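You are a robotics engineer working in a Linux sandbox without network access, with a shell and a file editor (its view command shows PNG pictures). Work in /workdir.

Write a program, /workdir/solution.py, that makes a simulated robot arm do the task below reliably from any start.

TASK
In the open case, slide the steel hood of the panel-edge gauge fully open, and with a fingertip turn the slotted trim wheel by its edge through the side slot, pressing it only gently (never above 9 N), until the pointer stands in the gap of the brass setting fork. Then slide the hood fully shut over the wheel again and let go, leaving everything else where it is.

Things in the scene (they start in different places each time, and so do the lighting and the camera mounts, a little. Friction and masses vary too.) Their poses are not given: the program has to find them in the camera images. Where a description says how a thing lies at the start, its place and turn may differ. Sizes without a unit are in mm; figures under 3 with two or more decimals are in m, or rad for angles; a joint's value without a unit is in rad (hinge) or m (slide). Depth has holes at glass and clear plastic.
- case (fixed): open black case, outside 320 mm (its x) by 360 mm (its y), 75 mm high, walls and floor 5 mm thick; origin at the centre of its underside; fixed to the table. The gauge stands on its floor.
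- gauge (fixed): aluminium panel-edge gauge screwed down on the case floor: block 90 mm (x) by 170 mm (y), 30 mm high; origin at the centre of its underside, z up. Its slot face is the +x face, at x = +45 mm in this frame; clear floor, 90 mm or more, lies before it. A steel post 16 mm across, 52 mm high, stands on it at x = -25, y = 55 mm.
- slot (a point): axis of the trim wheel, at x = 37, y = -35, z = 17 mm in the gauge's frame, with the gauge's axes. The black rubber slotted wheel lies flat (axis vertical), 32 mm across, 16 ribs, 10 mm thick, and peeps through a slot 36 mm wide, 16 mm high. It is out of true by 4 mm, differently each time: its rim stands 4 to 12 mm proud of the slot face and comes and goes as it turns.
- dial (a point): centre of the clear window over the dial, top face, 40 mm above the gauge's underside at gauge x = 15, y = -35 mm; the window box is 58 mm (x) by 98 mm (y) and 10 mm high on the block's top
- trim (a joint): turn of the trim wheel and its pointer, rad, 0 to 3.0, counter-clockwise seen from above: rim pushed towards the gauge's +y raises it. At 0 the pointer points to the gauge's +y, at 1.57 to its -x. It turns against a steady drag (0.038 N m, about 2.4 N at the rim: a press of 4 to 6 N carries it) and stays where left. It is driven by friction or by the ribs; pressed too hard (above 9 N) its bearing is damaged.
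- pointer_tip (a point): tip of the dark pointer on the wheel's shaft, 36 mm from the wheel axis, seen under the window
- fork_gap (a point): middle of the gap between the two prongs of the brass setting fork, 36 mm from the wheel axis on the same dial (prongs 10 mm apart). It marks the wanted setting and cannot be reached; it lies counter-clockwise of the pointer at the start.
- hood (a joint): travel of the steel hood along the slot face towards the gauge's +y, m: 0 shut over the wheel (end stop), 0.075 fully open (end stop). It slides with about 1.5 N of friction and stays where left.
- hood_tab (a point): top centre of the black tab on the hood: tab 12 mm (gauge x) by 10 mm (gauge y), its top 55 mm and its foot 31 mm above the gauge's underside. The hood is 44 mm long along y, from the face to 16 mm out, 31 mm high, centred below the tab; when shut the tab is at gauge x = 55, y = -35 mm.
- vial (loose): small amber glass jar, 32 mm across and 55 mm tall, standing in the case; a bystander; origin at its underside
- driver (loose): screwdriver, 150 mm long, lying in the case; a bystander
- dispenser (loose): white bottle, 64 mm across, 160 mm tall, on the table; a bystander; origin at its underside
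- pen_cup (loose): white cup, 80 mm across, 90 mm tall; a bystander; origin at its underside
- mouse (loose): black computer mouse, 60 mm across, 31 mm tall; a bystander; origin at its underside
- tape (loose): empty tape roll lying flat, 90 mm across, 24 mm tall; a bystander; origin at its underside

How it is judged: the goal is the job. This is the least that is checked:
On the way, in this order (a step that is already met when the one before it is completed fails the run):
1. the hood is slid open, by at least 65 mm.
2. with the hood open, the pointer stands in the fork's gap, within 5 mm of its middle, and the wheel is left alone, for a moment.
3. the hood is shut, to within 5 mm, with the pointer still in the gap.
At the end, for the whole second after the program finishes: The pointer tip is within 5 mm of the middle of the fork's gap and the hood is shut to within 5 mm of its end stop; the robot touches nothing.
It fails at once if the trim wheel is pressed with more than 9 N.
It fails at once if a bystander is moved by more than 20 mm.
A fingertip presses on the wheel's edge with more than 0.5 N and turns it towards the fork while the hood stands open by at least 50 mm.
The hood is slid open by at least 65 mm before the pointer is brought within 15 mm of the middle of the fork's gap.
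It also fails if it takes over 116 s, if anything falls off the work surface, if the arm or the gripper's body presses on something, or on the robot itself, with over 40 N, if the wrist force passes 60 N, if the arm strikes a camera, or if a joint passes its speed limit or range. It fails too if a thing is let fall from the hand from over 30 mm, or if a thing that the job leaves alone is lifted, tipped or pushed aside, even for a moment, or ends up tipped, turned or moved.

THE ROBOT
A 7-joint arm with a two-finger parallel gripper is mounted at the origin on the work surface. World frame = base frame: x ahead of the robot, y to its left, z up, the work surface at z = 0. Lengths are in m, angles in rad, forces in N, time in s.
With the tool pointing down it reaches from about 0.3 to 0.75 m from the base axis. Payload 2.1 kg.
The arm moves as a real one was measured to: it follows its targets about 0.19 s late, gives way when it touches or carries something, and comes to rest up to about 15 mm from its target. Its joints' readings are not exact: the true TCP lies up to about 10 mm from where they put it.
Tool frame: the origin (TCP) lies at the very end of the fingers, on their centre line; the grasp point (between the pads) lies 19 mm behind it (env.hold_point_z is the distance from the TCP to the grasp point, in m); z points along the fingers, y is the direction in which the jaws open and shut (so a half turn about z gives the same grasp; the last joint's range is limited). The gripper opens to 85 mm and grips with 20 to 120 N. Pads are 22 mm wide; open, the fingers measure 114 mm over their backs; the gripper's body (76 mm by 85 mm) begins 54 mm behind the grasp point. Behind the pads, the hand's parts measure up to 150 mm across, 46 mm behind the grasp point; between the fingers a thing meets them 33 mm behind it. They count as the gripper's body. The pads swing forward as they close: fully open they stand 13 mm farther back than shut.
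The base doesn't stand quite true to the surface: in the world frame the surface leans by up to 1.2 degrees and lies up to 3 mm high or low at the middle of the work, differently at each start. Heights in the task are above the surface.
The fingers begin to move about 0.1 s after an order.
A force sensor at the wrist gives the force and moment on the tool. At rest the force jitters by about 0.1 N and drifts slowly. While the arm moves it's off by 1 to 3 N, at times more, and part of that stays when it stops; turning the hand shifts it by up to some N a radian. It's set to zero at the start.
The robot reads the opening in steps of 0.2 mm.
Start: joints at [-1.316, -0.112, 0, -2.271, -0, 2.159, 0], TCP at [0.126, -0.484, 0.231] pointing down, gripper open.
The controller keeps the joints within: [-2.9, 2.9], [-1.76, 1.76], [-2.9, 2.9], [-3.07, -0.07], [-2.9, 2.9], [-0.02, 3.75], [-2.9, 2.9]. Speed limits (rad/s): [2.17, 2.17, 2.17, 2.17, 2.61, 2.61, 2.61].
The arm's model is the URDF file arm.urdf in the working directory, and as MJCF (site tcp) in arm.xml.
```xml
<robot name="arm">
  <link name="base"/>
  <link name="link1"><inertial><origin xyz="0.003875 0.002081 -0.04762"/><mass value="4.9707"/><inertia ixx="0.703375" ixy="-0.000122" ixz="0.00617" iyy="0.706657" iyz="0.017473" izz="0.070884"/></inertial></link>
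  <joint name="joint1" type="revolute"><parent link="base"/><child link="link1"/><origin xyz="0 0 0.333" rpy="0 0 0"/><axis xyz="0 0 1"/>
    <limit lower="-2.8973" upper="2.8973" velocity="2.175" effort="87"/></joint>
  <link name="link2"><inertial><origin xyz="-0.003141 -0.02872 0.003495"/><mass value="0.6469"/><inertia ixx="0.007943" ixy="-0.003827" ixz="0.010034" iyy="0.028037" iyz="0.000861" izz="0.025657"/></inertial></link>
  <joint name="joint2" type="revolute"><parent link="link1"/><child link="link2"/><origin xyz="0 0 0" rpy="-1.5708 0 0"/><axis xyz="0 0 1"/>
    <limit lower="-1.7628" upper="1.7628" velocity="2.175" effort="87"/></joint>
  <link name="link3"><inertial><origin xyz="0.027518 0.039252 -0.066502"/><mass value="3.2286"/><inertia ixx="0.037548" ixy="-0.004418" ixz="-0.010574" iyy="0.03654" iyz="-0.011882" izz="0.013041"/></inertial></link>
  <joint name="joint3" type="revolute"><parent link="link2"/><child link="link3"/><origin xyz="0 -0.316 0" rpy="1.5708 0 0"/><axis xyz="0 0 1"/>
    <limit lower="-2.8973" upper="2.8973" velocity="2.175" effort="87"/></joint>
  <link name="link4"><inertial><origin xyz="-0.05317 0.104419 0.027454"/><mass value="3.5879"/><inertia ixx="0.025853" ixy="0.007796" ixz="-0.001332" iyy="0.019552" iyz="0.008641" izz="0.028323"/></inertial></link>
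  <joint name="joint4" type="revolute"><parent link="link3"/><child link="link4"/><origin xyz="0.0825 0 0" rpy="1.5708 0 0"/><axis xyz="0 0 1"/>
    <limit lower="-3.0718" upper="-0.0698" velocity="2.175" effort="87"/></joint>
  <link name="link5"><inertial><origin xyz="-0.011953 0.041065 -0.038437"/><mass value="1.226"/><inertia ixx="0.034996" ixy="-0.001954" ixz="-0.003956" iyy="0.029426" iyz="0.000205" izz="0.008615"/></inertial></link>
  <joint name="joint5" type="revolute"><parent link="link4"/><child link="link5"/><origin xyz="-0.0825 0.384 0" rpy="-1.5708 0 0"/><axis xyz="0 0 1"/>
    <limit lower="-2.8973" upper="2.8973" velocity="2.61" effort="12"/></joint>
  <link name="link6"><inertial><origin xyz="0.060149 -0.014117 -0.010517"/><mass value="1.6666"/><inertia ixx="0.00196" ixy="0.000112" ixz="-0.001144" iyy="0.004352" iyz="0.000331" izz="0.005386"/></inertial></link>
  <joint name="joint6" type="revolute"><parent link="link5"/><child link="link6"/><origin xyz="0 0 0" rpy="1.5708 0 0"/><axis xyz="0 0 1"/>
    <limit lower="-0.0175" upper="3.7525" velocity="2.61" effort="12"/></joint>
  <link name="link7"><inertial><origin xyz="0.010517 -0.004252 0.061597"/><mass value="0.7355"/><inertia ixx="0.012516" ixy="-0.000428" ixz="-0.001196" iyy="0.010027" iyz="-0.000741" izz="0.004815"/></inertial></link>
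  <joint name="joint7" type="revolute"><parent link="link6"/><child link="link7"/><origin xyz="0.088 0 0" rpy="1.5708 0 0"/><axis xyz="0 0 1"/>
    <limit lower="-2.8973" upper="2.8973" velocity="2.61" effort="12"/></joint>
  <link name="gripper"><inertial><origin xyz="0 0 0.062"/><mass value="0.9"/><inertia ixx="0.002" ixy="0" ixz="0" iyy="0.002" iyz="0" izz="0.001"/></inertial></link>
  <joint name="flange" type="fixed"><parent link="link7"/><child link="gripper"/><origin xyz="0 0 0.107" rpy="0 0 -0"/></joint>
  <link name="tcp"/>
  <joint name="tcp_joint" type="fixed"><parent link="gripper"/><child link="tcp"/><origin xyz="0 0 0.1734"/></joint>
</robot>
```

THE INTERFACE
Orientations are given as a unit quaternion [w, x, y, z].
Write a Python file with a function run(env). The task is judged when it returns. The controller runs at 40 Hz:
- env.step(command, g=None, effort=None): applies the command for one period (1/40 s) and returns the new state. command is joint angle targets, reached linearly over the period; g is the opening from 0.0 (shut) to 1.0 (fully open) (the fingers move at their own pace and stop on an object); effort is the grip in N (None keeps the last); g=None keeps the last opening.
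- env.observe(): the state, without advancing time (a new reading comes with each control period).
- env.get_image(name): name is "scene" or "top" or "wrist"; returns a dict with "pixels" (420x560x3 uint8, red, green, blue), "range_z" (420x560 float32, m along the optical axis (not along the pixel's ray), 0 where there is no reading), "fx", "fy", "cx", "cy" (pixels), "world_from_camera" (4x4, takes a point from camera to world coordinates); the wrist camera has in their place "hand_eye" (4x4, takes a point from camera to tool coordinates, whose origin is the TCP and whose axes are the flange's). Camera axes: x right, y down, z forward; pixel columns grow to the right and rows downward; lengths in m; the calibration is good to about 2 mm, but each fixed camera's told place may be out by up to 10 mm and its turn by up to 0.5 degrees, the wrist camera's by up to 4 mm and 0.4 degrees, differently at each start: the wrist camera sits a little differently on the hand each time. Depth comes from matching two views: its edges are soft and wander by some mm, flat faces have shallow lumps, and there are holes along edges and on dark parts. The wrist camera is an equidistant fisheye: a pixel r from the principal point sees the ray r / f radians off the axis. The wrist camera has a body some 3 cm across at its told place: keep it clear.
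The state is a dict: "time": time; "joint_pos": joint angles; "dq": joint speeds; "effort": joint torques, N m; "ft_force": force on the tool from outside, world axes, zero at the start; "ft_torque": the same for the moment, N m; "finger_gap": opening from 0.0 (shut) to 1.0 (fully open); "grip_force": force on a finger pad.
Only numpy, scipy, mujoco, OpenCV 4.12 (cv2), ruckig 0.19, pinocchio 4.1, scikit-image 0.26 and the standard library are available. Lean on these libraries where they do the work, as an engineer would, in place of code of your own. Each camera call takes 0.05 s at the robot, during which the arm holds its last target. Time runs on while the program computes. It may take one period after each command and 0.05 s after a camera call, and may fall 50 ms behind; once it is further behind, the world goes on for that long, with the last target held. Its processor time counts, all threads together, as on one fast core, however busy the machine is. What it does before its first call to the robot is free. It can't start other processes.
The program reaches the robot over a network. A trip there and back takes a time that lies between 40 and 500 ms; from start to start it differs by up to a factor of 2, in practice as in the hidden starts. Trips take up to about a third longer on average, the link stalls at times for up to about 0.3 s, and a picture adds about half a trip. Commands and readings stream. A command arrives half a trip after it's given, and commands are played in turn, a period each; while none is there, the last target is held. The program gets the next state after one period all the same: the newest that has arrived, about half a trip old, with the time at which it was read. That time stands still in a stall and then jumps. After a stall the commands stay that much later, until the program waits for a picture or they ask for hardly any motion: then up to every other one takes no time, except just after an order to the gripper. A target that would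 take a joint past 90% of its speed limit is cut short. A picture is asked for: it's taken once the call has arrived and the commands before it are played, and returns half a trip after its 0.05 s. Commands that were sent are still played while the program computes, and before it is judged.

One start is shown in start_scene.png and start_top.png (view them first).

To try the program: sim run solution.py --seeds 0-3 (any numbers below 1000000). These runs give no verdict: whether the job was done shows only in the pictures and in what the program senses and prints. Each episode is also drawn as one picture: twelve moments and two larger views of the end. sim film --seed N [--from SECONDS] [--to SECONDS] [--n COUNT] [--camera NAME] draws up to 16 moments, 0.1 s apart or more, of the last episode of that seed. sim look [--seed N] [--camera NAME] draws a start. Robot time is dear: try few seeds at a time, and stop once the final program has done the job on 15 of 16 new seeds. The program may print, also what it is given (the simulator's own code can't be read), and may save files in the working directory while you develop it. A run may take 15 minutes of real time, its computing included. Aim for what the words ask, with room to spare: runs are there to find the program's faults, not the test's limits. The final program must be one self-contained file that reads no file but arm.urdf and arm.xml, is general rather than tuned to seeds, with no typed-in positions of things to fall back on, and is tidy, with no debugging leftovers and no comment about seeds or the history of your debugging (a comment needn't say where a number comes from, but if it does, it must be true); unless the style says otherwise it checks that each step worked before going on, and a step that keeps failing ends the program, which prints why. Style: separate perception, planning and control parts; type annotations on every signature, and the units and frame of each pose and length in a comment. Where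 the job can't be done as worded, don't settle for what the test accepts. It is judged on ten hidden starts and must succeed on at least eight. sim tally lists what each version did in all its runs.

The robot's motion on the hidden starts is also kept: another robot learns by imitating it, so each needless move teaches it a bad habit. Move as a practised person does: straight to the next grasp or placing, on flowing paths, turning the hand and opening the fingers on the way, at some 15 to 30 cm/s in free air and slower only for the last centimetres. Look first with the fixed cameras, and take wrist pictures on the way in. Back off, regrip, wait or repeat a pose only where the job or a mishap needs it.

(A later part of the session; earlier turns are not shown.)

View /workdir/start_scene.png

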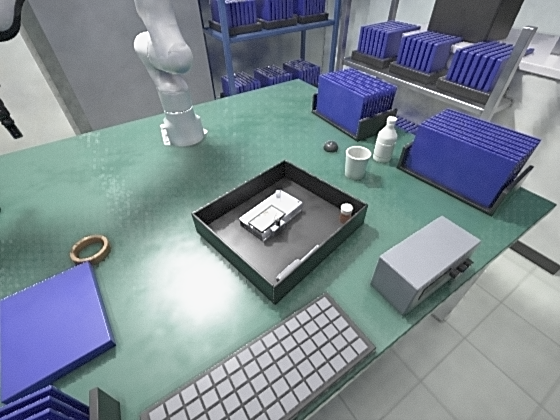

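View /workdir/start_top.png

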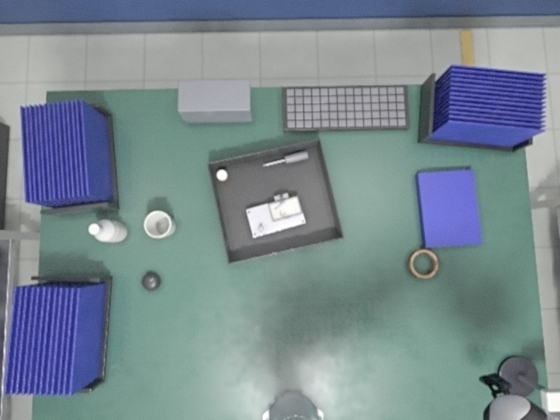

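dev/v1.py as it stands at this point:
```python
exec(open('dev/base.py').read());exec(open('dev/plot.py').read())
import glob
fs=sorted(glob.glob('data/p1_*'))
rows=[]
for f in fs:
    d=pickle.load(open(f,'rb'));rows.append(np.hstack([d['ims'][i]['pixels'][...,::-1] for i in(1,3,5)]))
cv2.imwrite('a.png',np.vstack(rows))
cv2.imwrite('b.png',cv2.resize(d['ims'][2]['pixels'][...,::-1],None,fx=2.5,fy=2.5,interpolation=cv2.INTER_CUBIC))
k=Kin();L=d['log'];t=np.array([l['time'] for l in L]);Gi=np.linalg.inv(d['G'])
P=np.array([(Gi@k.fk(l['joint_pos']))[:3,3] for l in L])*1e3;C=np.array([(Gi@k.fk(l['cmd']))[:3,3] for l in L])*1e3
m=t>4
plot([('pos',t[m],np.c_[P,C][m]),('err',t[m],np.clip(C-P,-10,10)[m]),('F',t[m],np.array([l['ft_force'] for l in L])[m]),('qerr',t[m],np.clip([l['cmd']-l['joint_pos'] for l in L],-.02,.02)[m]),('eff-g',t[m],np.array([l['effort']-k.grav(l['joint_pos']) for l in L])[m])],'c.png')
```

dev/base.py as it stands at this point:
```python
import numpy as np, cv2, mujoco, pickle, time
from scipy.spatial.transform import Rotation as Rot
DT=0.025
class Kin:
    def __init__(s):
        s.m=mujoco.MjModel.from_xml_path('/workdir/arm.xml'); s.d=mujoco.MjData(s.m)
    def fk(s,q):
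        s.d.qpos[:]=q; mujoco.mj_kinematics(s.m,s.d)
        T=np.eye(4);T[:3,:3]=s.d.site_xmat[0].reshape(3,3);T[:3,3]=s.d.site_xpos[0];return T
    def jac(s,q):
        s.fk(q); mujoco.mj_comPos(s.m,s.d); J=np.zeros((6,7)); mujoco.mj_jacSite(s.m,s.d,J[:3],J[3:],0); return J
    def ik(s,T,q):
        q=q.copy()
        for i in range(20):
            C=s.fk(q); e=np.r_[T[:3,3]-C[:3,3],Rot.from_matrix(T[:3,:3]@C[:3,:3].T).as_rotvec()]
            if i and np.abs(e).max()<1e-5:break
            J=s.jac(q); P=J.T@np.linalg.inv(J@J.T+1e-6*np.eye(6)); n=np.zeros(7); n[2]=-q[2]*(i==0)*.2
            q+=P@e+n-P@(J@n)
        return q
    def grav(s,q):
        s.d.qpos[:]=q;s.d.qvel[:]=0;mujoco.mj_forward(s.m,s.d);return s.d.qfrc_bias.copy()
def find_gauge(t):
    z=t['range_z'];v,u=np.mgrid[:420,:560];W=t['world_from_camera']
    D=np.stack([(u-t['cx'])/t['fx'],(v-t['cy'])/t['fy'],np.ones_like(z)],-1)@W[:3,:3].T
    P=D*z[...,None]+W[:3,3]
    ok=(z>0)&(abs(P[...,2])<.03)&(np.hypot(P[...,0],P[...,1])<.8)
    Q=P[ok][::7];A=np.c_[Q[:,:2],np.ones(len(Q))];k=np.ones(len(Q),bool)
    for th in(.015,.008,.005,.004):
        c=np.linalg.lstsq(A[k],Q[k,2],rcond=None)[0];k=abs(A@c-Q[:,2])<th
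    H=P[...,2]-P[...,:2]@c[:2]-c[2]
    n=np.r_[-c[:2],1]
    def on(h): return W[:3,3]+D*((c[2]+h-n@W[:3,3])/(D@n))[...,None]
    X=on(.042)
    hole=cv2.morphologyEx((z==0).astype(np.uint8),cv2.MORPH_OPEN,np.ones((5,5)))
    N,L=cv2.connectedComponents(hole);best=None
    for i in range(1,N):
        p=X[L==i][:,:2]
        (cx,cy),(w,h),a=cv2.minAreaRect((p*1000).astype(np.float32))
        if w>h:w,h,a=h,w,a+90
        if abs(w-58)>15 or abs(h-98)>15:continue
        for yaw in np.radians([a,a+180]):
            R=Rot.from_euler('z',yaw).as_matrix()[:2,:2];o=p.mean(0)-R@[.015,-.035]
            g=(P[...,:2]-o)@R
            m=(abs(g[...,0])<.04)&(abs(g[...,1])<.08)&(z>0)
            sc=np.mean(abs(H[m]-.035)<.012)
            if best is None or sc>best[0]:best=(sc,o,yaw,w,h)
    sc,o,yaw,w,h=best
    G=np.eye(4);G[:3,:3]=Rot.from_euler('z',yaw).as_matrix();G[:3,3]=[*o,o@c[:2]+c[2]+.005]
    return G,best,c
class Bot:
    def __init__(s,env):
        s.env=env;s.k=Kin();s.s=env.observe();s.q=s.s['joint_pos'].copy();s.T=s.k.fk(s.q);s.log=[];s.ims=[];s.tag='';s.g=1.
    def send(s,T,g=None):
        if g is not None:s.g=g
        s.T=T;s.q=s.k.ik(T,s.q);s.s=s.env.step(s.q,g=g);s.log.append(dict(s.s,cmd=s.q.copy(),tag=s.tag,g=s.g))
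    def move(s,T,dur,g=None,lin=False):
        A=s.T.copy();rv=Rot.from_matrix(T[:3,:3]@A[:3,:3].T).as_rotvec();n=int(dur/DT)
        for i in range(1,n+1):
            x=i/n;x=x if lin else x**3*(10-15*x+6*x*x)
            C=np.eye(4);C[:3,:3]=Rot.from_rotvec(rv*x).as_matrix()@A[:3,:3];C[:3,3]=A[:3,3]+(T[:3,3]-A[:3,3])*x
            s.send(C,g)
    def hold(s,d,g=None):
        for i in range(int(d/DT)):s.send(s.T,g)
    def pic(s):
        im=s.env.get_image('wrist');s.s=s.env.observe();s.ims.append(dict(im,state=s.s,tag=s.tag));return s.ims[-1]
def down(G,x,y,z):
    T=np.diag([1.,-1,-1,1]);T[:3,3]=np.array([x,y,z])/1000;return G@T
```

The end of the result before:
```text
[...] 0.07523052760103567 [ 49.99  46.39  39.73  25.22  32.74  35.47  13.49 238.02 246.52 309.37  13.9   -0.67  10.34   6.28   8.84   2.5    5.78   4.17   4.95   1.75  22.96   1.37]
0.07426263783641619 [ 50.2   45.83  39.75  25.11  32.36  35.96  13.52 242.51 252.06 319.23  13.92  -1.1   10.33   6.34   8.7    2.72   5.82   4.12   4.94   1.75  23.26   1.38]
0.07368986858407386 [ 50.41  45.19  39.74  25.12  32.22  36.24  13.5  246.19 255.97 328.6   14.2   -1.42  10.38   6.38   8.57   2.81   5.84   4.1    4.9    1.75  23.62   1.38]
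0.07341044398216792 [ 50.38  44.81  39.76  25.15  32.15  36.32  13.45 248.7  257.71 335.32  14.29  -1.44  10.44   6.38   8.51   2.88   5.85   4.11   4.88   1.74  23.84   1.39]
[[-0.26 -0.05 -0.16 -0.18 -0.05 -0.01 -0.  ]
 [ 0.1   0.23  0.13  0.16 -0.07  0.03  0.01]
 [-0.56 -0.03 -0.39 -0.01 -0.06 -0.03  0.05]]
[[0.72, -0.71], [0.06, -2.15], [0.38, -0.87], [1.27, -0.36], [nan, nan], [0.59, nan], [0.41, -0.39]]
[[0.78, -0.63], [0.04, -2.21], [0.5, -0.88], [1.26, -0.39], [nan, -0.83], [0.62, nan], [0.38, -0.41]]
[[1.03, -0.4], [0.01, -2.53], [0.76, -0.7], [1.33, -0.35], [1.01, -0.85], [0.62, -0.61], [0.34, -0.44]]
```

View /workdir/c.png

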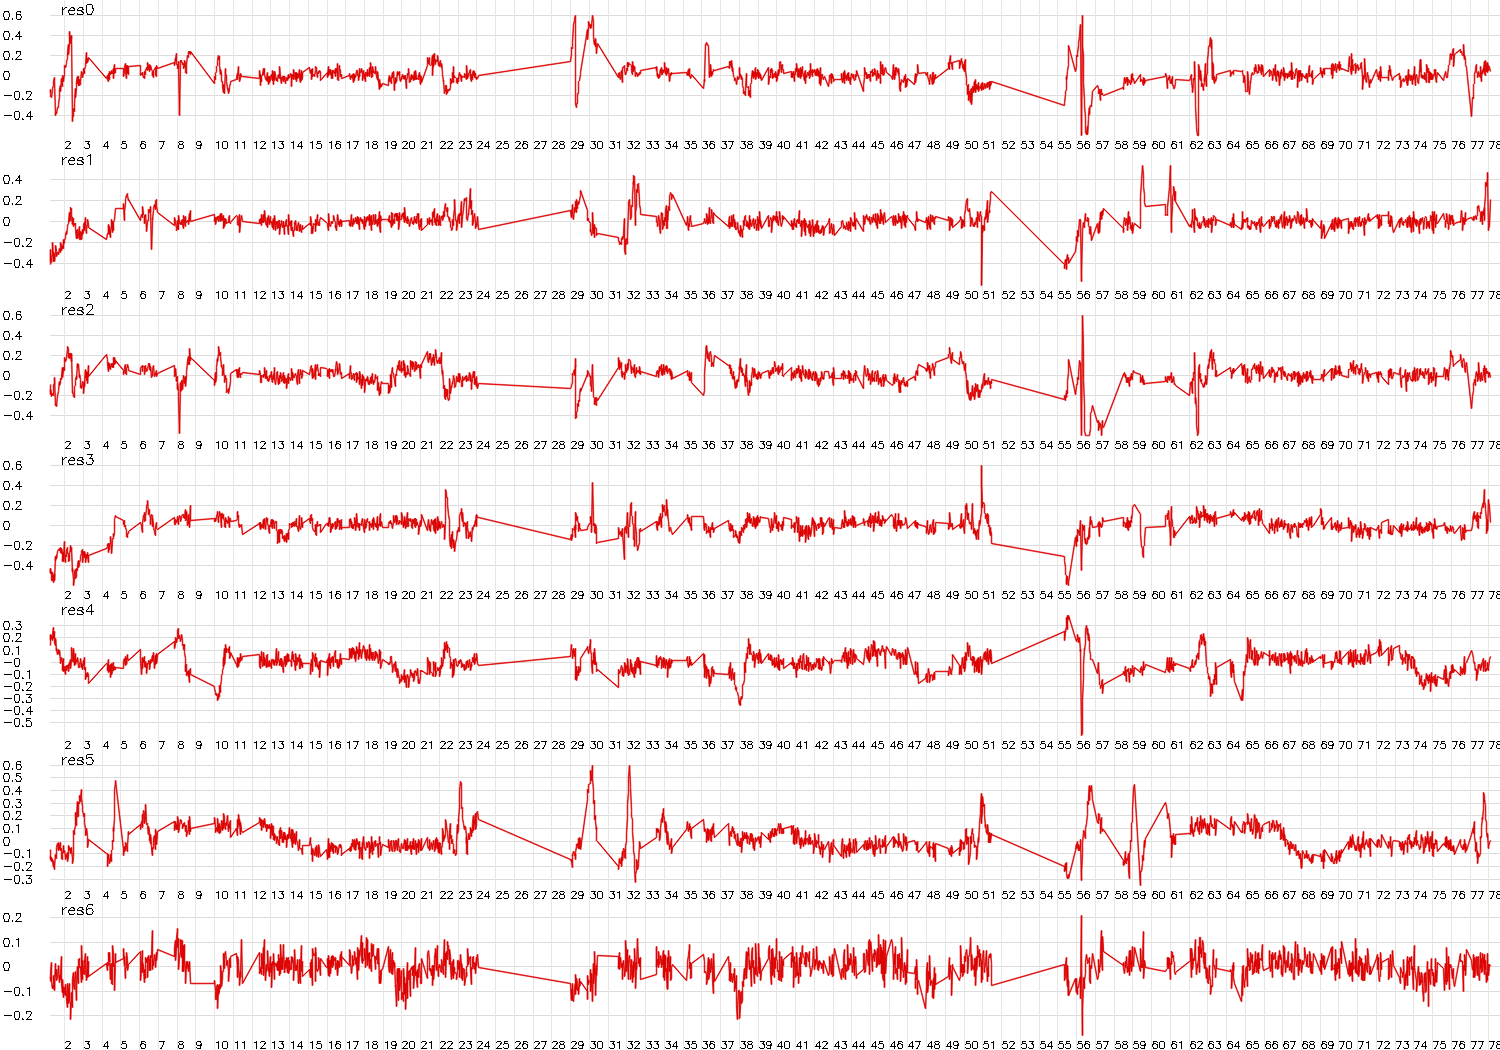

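```bash
cd /workdir; sed -i '/global DBG/d' dev/perc.py; { cat <<'E'
"""Open the gauge's hood, turn the trim wheel until the pointer is in the fork, shut the hood.

Lengths are in m, angles in rad, forces in N. Poses are 4x4 matrices. The frames are the world
(robot base), the tool (origin at the TCP) and the gauge.
"""
E
cat dev/perc.py; cat <<'E'


def find_fingertips(picture: Picture) -> Array:
    """Where the shut fingertips appear relative to the TCP (m, tool frame): the camera mount's error."""
    points = apply(picture.mount, picture.cloud(1))
    x, y, z = points.T
    side = points[(np.abs(x + TIP_HALF_X) < 0.007) & (np.abs(y) < 0.022) & (z > -0.032) & (z < -0.014)]
    if len(side) < 100:
        raise StepFailed("the fingertips are not in the wrist picture")
    return np.array([np.median(side[:, 0]) + TIP_HALF_X, np.percentile(side[:, 1], [10, 90]).mean(), 0.0])


def read_dial(picture: Picture, camera: Array) -> tuple[float, float]:
    """Trim angles (rad) of the pointer and of the fork's gap; camera is its pose in the gauge frame."""
    angles = np.arange(-0.1, 3.2, 0.005)
    radii = np.arange(0.012, 0.0395, 0.0005)
    r, a = np.meshgrid(radii, angles, indexing="ij")
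    grid = np.dstack([WHEEL_AXIS[0] - r * np.sin(a), WHEEL_AXIS[1] + r * np.cos(a),
                      np.full_like(r, POINTER_HEIGHT)])
    dial = picture.sample(picture.colour, apply(np.linalg.inv(camera), grid)).astype(np.float32)

    grey = dial.mean(axis=2)
    profile = grey[(radii > 0.016) & (radii < 0.034)].mean(axis=0)
    profile = cv2.morphologyEx(profile[None], cv2.MORPH_BLACKHAT, np.ones((1, 91)))[0]
    peak = int(np.argmax(cv2.blur(profile[None], (15, 1))))
    if profile[peak] < 15.0:
        raise StepFailed("the pointer cannot be seen")
    weights = np.maximum(profile - 0.7 * profile[peak], 0.0) * (np.abs(angles - angles[peak]) < 0.12)
    pointer = float(weights @ angles / weights.sum())

    brass = (dial[..., 0] - dial[..., 2])[radii > 0.0335].mean(axis=0)
    brass = np.maximum(brass - np.median(brass), 0.0)
    prongs = angles[brass > 0.4 * brass.max()]
    if brass.max() < 10.0 or not 0.3 < np.ptp(prongs) < 0.6:
        raise StepFailed("the fork cannot be seen")
    return pointer, float(prongs[0] + prongs[-1]) / 2


def read_hood(picture: Picture, camera: Array) -> float:
    """The hood's travel (m), from the ends of its top face; camera is its pose in the gauge frame."""
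    points = apply(camera, picture.cloud(1))
    x, y, z = points.T
    top = y[(x > 0.050) & (x < 0.058) & (np.abs(z - BLOCK_TOP) < 0.005) & (np.abs(y) < BLOCK_HALF[1])]
    if len(top) < 30:
        raise StepFailed("the hood cannot be seen")
    return float(np.percentile(top, [1, 99]).mean() - TAB_SHUT[1])


# -------------------------------------------------------------------- planning

PERIOD = 0.025  # s, one control period


def hand_pose(position: Any, lean: float = 0.0) -> Array:
    """Tool pose in the gauge frame: TCP at position (m), fingers down, wrist leaning (rad) to +x."""
    return pose(turn([0.0, lean, 0.0]) @ np.diag([1.0, -1.0, -1.0]), position)


def plan_path(start: Array, legs: list[tuple[Array, float]], blend: float) -> list[Array]:
    """Tool poses, one a period, through (pose, speed in m/s) legs, corners rounded over blend (s)."""
    poses = [start] + [goal for goal, _ in legs]
    knots = np.array([[*p[:3, 3], *Rotation.from_matrix(p[:3, :3] @ start[:3, :3].T).as_rotvec()]
                      for p in poses])
    lengths = np.linalg.norm(np.diff(knots[:, :3], axis=0), axis=1)
    times = np.cumsum([0.0, *(lengths / [speed for _, speed in legs] + 1e-6)])
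    window = np.hanning(round(blend / PERIOD) + 2)
    ticks = np.arange(-len(window), times[-1] / PERIOD + len(window)) * PERIOD
    smooth = [np.convolve(np.interp(ticks, times, k), window / window.sum(), "valid") for k in knots.T]
    return [pose(turn(row[3:]) @ start[:3, :3], row[:3]) for row in np.transpose(smooth)[3:-1]]


# --------------------------------------------------------------------- control

# The arm acts as a spring with dry friction in its joints. Values fitted to its logged torques.
JOINT_STIFFNESS = np.diag([50.0, 46.0, 40.0, 25.0, 32.0, 35.0, 14.0])  # N m/rad
TOOL_STIFFNESS = np.diag([260.0, 260.0, 260.0, 9.0, 9.0, 9.0])  # N/m, N m/rad
JOINT_FRICTION = np.array([0.70, 1.15, 0.65, 0.82, 0.85, 0.60, 0.39])  # N m
JOINT_BIAS = np.array([0.0, -1.1, -0.1, 0.46, 0.0, 0.0, 0.0])  # N m
FRICTION_REVERSAL = 0.003  # rad of planned motion over which the friction term builds up
NO_FORCE = np.zeros(3)


class Arm:
    """Streams tool poses (world frame) as joint targets, allowing for the arm's give and friction."""

    def __init__(self, model: mujoco.MjModel, env: Any) -> None:
        self.env, self.model, self.data = env, model, mujoco.MjData(model)
        self.state = env.observe()
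        self.joints = self.state["joint_pos"].copy()  # planned, rad
        self.target = self.kinematics(self.joints)[0]
        self.sliding = np.zeros(7)  # -1 to 1: which way each joint's friction is being overcome
        self.stale = 0  # periods since the last new reading

    def kinematics(self, joints: Array) -> tuple[Array, Array]:
        """Tool pose and 6x7 Jacobian, world frame, at joint angles (rad)."""
        self.data.qpos[:] = joints
        mujoco.mj_kinematics(self.model, self.data)
        mujoco.mj_comPos(self.model, self.data)
        jacobian = np.zeros((6, 7))
        mujoco.mj_jacSite(self.model, self.data, jacobian[:3], jacobian[3:], 0)
        return pose(self.data.site_xmat[0].reshape(3, 3), self.data.site_xpos[0]), jacobian

    def tool(self) -> Array:
        """Tool pose in the world frame by the newest joint readings."""
        return self.kinematics(self.state["joint_pos"])[0]

    def solve(self, target: Array, joints: Array) -> tuple[Array, Array]:
        """Joint angles (rad) near the given ones for a tool pose, elbow upright; and the Jacobian."""
        free = [0, 1, 3, 4, 5, 6]
        joints = joints.copy()
        for _ in range(3):
            tool, jacobian = self.kinematics(joints)
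            twist = Rotation.from_matrix(target[:3, :3] @ tool[:3, :3].T).as_rotvec()
            joints[free] += np.linalg.solve(jacobian[:, free], np.r_[target[:3, 3] - tool[:3, 3], twist])
        return joints, jacobian

    def step(self, target: Array, push: Array = NO_FORCE, give: Array = NO_FORCE) -> None:
        """One period towards a tool pose, pushing with a force (N) and giving way by a shift (m)."""
        planned, jacobian = self.solve(target, self.joints)
        self.sliding = np.clip(self.sliding + (planned - self.joints) / FRICTION_REVERSAL, -1.0, 1.0)
        self.joints, self.target = planned, target
        if give.any():
            planned, jacobian = self.solve(pose(target[:3, :3], target[:3, 3] + give), planned)
        torque = JOINT_FRICTION * self.sliding + JOINT_BIAS + jacobian[:3].T @ push
        stiffness = JOINT_STIFFNESS + jacobian.T @ TOOL_STIFFNESS @ jacobian
        state = self.env.step(planned + np.linalg.solve(stiffness, torque), g=0.0, effort=20.0)
        self.stale = 0 if state["time"] > self.state["time"] else self.stale + 1
        self.state = state

    def rebase(self, target: Array) -> None:
        """Restate the planned tool pose without counting the change as motion."""
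        self.joints, self.target = self.solve(target, self.joints)[0], target

    def picture(self, name: str) -> Picture:
        """Take a picture and bring the readings up to its moment."""
        image = self.env.get_image(name)
        self.state = self.env.observe()
        return Picture(image)


# ------------------------------------------------------------------------- job

TAB_PUSH_X = 0.058  # TCP while pushing the tab: m, gauge frame
TAB_PUSH_Z = 0.044
TAB_TOUCH = TAB_HALF_WIDTH + TIP_HALF_Y  # TCP to tab centre when they touch
WHEEL_Z = 0.010
WHEEL_CLEAR_X = WHEEL_AXIS[0] + WHEEL_RADIUS + WHEEL_RUNOUT + TIP_HALF_X + 0.006
PRESS = 5.0
RIM_DRAG = 2.4
LEAN_RATE = 4.0  # rad per m
MAX_STROKE = 0.022


class Job:
    """The steps of the task. Positions are in m and forces in N, both in the gauge frame."""

    def __init__(self, arm: Arm) -> None:
        self.arm = arm
        self.gauge = find_gauge(arm.picture("top"))  # pose in the world frame
        self.mount_error: Array | None = None
        self.force_zero = np.zeros(3)
        self.to_go = 0.0
        self.hood = 0.0

    def measured(self) -> Array:
        return np.linalg.inv(self.gauge) @ self.arm.tool()

    def planned(self) -> Array:
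        return np.linalg.inv(self.gauge) @ self.arm.target

    def force(self) -> Array:
        return (self.arm.state["ft_force"] - self.force_zero) @ self.gauge[:3, :3]

    def step(self, target: Array, push: Any = NO_FORCE, give: Any = NO_FORCE) -> None:
        self.arm.step(self.gauge @ target, self.gauge[:3, :3] @ push, self.gauge[:3, :3] @ give)

    def move(self, legs: list[tuple[Array, float]], blend: float = 0.35) -> None:
        for target in plan_path(self.planned(), legs, blend):
            self.step(target)

    def hold(self, seconds: float) -> None:
        for _ in range(round(seconds / PERIOD)):
            self.arm.step(self.arm.target)

    def look(self, relocate: bool = True) -> None:
        picture = self.arm.picture("wrist")
        if self.mount_error is None:
            self.mount_error = find_fingertips(picture)
        seen_from = self.arm.tool() @ pose(np.eye(3), -self.mount_error) @ picture.mount
        camera = refine_gauge(picture, np.linalg.inv(self.gauge) @ seen_from)
        pointer, fork = read_dial(picture, camera)
        self.to_go = fork - pointer
        old = self.gauge
        if relocate:
            self.gauge = seen_from @ np.linalg.inv(camera)
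            self.hood = read_hood(picture, camera)
        print(f"t={self.arm.state['time']:.2f} ptr {pointer:.3f} fork {fork:.3f} hood {self.hood*1e3:.1f}", np.round(self.measured()[:3,3]*1e3,1), np.round(apply(np.linalg.inv(old)@seen_from @ np.linalg.inv(camera),np.array([.05,-.035,.03]))*1e3-[50,-35,30],1), np.round(self.mount_error*1e3,1))

    def approach(self) -> None:
        above = hand_pose([TAB_PUSH_X, TAB_SHUT[1] - 0.025, 0.105])
        start = self.planned()
        back = start[:2, 3] - above[:2, 3]
        via = hand_pose([*(above[:2, 3] + 0.13 * back / np.linalg.norm(back)), 0.19])
        self.move([(via, 0.30), (above, 0.22)], blend=0.7)
        self.hold(0.2)
        self.look()

    def slide(self, lead_in: list[tuple[Array, float]], sign: float) -> None:
        stop = TAB_SHUT[1] + (HOOD_TRAVEL if sign > 0 else 0.0) - sign * TAB_TOUCH
        self.move(lead_in + [(hand_pose([TAB_PUSH_X, stop - sign * 0.006, TAB_PUSH_Z]), 0.10),
                             (hand_pose([TAB_PUSH_X, stop + sign * 0.008, TAB_PUSH_Z]), 0.04)])
        self.hold(0.1)

    def open_hood(self) -> None:
        y = TAB_SHUT[1] + self.hood - TAB_TOUCH
        self.slide([(hand_pose([TAB_PUSH_X, y - 0.012, TAB_PUSH_Z]), 0.15),
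                    (hand_pose([TAB_PUSH_X, y + 0.003, TAB_PUSH_Z]), 0.06)], 1.0)
        self.look()

    def shut_hood(self) -> None:
        y = TAB_SHUT[1] + self.hood + TAB_TOUCH
        self.slide([(hand_pose([0.080, -0.010, TAB_PUSH_Z]), 0.15),
                    (hand_pose([0.084, y + 0.010, TAB_PUSH_Z]), 0.15),
                    (hand_pose([TAB_PUSH_X, y + 0.012, TAB_PUSH_Z]), 0.10),
                    (hand_pose([TAB_PUSH_X, y - 0.003, TAB_PUSH_Z]), 0.06)], -1.0)
        self.look()

    def rim_point(self) -> Array:
        return apply(self.measured(), np.array([-TIP_HALF_X, 0.0, -0.007]))

    def stroke(self, lead_in: list[tuple[Array, float]]) -> None:
        sign = np.sign(self.to_go)
        span = min(abs(self.to_go) * WHEEL_RADIUS, MAX_STROKE)
        y = WHEEL_AXIS[1] - sign * (span / 2 + 0.001)
        lean = LEAN_RATE * span / 2
        x = WHEEL_CLEAR_X
        self.move(lead_in + [(hand_pose([x, y, WHEEL_Z], lean), 0.10)])
        zeros = []
        while True:
            if self.arm.stale < 3:
                x -= 0.010 * PERIOD
            self.step(hand_pose([x, y, WHEEL_Z], lean))
            if self.rim_point()[0] > 0.059 or len(zeros) < 8:
                zeros.append(self.arm.state["ft_force"])
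                self.force_zero = np.mean(zeros[-10:], axis=0)
            elif self.force()[0] > 1.2:
                break
            if x < 0.050:
                raise StepFailed("no wheel")
        touch = self.measured()[0, 3]
        print("touch", self.arm.state["time"], np.round(self.rim_point() * 1e3, 1), x)
        press = 400.0 * (touch - x)
        x, give, side, trim = touch, 0.0, 0.0, 0.0
        self.arm.rebase(self.gauge @ hand_pose([x, y, WHEEL_Z], lean))
        force = self.force()
        ticks = 0
        while abs(self.to_go) > 0.04 and np.sign(self.to_go) == sign:
            goal = abs(self.to_go) - (0.2 if abs(self.to_go) > 0.35 else 0.0)
            fast = goal > 0.15 and abs(self.to_go) > 0.35
            turned, last, speed = 0.0, self.rim_point(), 0.0
            while True:
                ticks += 1
                force += 0.3 * (self.force() - force)
                rim = self.rim_point()
                lever = np.clip(rim[0] - WHEEL_AXIS[0], 0.010, 0.021)
                turned += sign * (rim[1] - last[1]) / lever
                last = rim
                spent = sign * (rim[1] - WHEEL_AXIS[1]) > MAX_STROKE / 2 + 0.002
                if turned + speed * (0.4 if fast else 0.35) / lever > goal or spent:
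                    break
                if ticks > 600:
                    raise StepFailed("stuck")
                if self.arm.stale < 3:
                    press += np.clip(PRESS - 0.5 - press, -8 * PERIOD, 8 * PERIOD)
                    if ticks > 16:
                        trim = np.clip(trim + PERIOD * 0.8 * (PRESS + 0.3 - np.linalg.norm(force)), -3.0, 2.5)
                    if ticks > 6:
                        side = min(side + 6 * PERIOD, RIM_DRAG)
                        speed = min(speed + 0.02 * PERIOD, 0.006 if fast else 0.003)
                        y += sign * speed * PERIOD
                        lean -= LEAN_RATE * speed * PERIOD
                    give += 0.3 * (self.measured()[0, 3] - x - give)
                self.step(hand_pose([x, y, WHEEL_Z], lean), [-(press + trim), sign * side, 0.0], [give, 0.0, 0.0])
            if not fast or spent:
                for _ in range(4):
                    side -= 0.5
                    self.step(hand_pose([x, y, WHEEL_Z], lean), [-(press + trim), sign * side, 0.0], [give, 0.0, 0.0])
            before = self.to_go
            self.look(relocate=False)
            rim = self.rim_point()
            print("reckoned", round(turned + sign * (rim[1] - last[1]) / lever, 3), "seen", round(before - self.to_go, 3), "trim", round(trim, 2))
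            if spent:
                break
        here = self.measured()[:3, 3]
        self.arm.rebase(self.gauge @ hand_pose([x + give, here[1], WHEEL_Z], lean))
        self.arm.sliding[:] = 0.0
        for k in np.linspace(1, 0, 8):
            self.step(self.planned(), [-(press + trim) * k, 0.0, 0.0])
        self.move([(hand_pose([WHEEL_CLEAR_X, here[1], WHEEL_Z], lean), 0.05)], blend=0.25)
        self.hold(0.1)
        self.look()

    def run(self) -> None:
        self.approach()
        self.open_hood()
        lead_in = [(hand_pose([0.070, -0.010, TAB_PUSH_Z - 0.002]), 0.15)]
        for _ in range(4):
            self.stroke(lead_in)
            lead_in = []
            if abs(self.to_go) < 0.06:
                break
        self.shut_hood()
        self.move([(hand_pose([TAB_PUSH_X, -0.012, 0.055]), 0.10), (hand_pose([TAB_PUSH_X, -0.010, 0.11]), 0.18)])
        self.hold(0.2)
        self.look()


def run(env: Any) -> None:
    """Do the job; print why if it has to be given up."""
    try:
        Job(Arm(mujoco.MjModel.from_xml_path("arm.xml"), env)).run()
    except StepFailed as reason:
        print(f"Stopped: {reason}")
E
} > solution.py
cat > dev/logged.py <<'E'
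import pickle,sys,types,os,numpy as np
m=types.ModuleType('sol');sys.modules['sol']=m
exec(compile(open('/workdir/solution.py').read(),'solution.py','exec'),m.__dict__)
class W:
    def __init__(s,e):s.e=e;s.log=[];s.ims=[];s.job=None
    def observe(s):
        o=s.e.observe()
        if s.ims and 'state' not in s.ims[-1]:s.ims[-1]['state']=o
        return o
    def get_image(s,n):
        im=s.e.get_image(n);s.ims.append(dict(im,name=n,k=len(s.log),G=s.job.gauge if s.job and hasattr(s.job,'gauge') else None));return im
    def step(s,c,g=None,effort=None):
        o=s.e.step(c,g=g,effort=effort);j=s.job
        s.log.append(dict(o,cmd=np.array(c),ref=j.arm.target,G=j.gauge,zero=j.force_zero));return o
def run(env):
    w=W(env);init=m.Job.__init__
    def i2(self,*a):w.job=self;init(self,*a)
    m.Job.__init__=i2
    try:m.run(w)
    finally:
        key=int(w.ims[0]['world_from_camera'][0,3]*1e6);print('key',key)
        pickle.dump(dict(log=w.log,ims=w.ims),open('/workdir/data/r_%d.pkl'%key,'wb'))
E
cat > dev/show.py <<'E'
import sys
exec(open('dev/base.py').read());exec(open('dev/plot.py').read())
k=Kin();d=pickle.load(open('data/r_%s.pkl'%sys.argv[1],'rb'));L=d['log'];t0,t1=map(float,sys.argv[2:4])
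t=np.array([l['time'] for l in L]);m=(t>t0)&(t<t1);L=[l for l,a in zip(L,m) if a];t=t[m]
Gi=np.linalg.inv(L[len(L)//2]['G']);Z=L[len(L)//2]['zero']
P=np.array([(Gi@k.fk(l['joint_pos']))[:3,3] for l in L])*1e3;C=np.array([(Gi@l['ref'])[:3,3] for l in L])*1e3;U=np.array([(Gi@k.fk(l['cmd']))[:3,3] for l in L])*1e3
F=np.array([Gi[:3,:3]@(l['ft_force']-Z) for l in L]);mk=[(i['state']['time'],'pic') for i in d['ims']]
plot([(n+' meas/ref/cmd',t,np.c_[P[:,j],C[:,j],U[:,j]]) for j,n in enumerate('xyz')]+[('F',t,np.c_[F,np.linalg.norm(F,axis=1)]),('dq',t,np.clip([l['dq'] for l in L],-.06,.06))],sys.argv[4] if len(sys.argv)>4 else 'c.png',marks=mk)
E
cat > dev/v4.py <<'E'
import sys;sys.path.insert(0,'.')
from solution import *
import glob,pickle,time
exec(open('dev/base.py').read().replace('find_gauge','fg0'));k=Kin()
for f in sorted(glob.glob('data/p1_*')):
    d=pickle.load(open(f,'rb'));G=find_gauge(Picture(d['top']))
    for im in d['ims'][1:]:
        WC=k.fk(im['state']['joint_pos'])@im['hand_eye'];p=Picture(im);t=time.process_time()
        GC=refine_gauge(p,np.linalg.inv(G)@WC)
        print(np.round(read_dial(p,GC),3),round(read_hood(p,GC)*1e3,1),np.round(find_fingertips(p)*1e3,1),time.process_time()-t)
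E
OMP_NUM_THREADS=1 python dev/v4.py
```

```text
[0.359 1.615] 1.3 [2.9 1.6 0. ] 0.06032262300000002
[0.358 1.613] 1.7 [2.9 1.2 0. ] 0.05408647099999997
[0.355 1.61 ] 1.3 [2.9 0.9 0. ] 0.053431201000000095
[0.356 1.615] 1.5 [3.2 0.9 0. ] 0.05046614999999999
[0.36  1.613] 1.3 [3.1 0.3 0. ] 0.05215467099999993
[0.101 1.573] -0.1 [1.8 4.1 0. ] 0.05703844200000008
[0.113 1.575] -0.4 [1.6 3.9 0. ] 0.05825259999999999
[0.104 1.573] 0.1 [1.7 3.8 0. ] 0.05410479999999995
[0.116 1.573] -0.2 [1.5 4.1 0. ] 0.05427292000000006
[0.08  1.573] 0.0 [1.6 4.  0. ] 0.056142359000000086
[0.574 1.53 ] 1.3 [1.5 0.1 0. ] 0.058214812000000116
[0.572 1.528] 1.6 [1.7 0.1 0. ] 0.05308782100000009
[0.571 1.515] 1.5 [ 1.5 -0.1  0. ] 0.05398542000000006
[0.578 1.528] 1.1 [ 1.8 -0.   0. ] 0.05070628999999993
[0.573 1.515] 1.9 [ 1.8 -0.3  0. ] 0.05193249100000008
```

```bash
cd /workdir; sim run dev/logged.py --seeds 2; python dev/show.py 490668 3 30
```

View /workdir/c.png

```text
seed 2: ran (22.02 s, 0.12 s of it while the program computed)
  peaks (forces smoothed over 0.04 s; joint_speed as a share of its limit): {'wrist_N': 7.25, 'joint_speed': 0.33}
  printed:
    t=3.88 ptr 0.359 fork 1.613 hood 0.7 [ 63.  -53.8 100.8] [-5.  -7.4  2.3] [3.1 0.8 0. ]
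    t=6.38 ptr 0.348 fork 1.608 hood 73.2 [55.9 21.6 40.6] [1.3 3.5 0.5] [3.1 0.8 0. ]
    touch 9.7833 [ 46.4 -46.8  17.9] 0.05174999999999998
    t=12.94 ptr 1.256 fork 1.600 hood 73.2 [ 59.2 -32.9  11. ] [-2.2  1.4 -0.8] [3.1 0.8 0. ]
    reckoned 1.291 seen 0.916 trim -1.55
    t=14.94 ptr 1.567 fork 1.600 hood 73.2 [ 58.8 -29.7  11.2] [-1.8  0.5 -0.8] [3.1 0.8 0. ]
    reckoned 0.304 seen 0.311 trim -0.39
    t=16.10 ptr 1.570 fork 1.603 hood 74.8 [ 74.7 -30.8  12.7] [ 0.4 -0.1 -1.5] [3.1 0.8 0. ]
    t=19.23 ptr 1.579 fork 1.605 hood -0.1 [ 58.9 -16.9  42.1] [-1.7 -0.9  1. ] [3.1 0.8 0. ]
    t=20.58 ptr 1.582 fork 1.623 hood 0.1 [ 62.3  -4.6 117.2] [-0.3 -2.1  0.3] [3.1 0.8 0. ]
    key 490668
seed 2 drawn, picture: /workdir/pics/film_10_2.png
1 run
```

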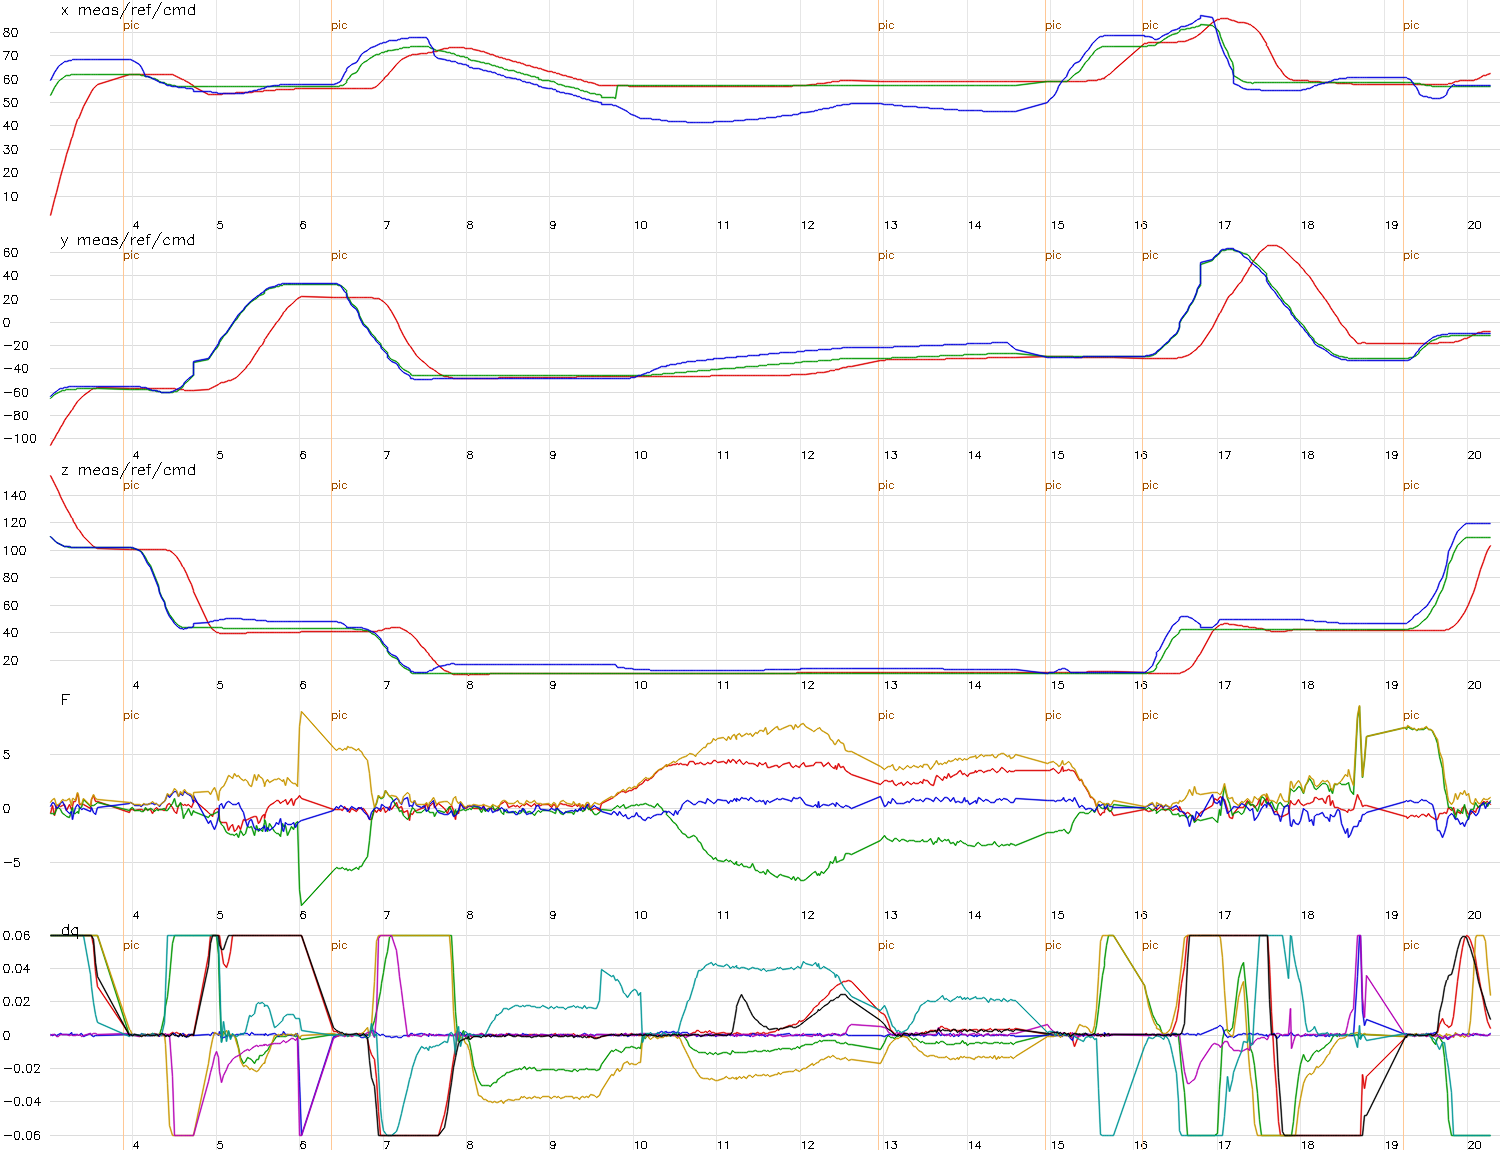

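```bash
cd /workdir; cat > dev/ims.py <<'E'
import sys,pickle,cv2,numpy as np
d=pickle.load(open('data/r_%s.pkl'%sys.argv[1],'rb'))
ims=[cv2.resize((255*(i['pixels'][90:330,170:450,::-1]/255.)**.6).astype(np.uint8),None,fx=2,fy=2,interpolation=cv2.INTER_CUBIC) for i in d['ims'][2:8]]
while len(ims)<6:ims.append(ims[0]*0)
cv2.imwrite('a.png',np.vstack([np.hstack(ims[:3]),np.hstack(ims[3:])]))
E
python dev/ims.py 490668; sim film --seed 2 --from 9.5 --to 13 --n 9 --camera wrist
```

View /workdir/a.png

View /workdir/pics/film_10_2.png

```text
picture: /workdir/pics/part_0_2.png
```

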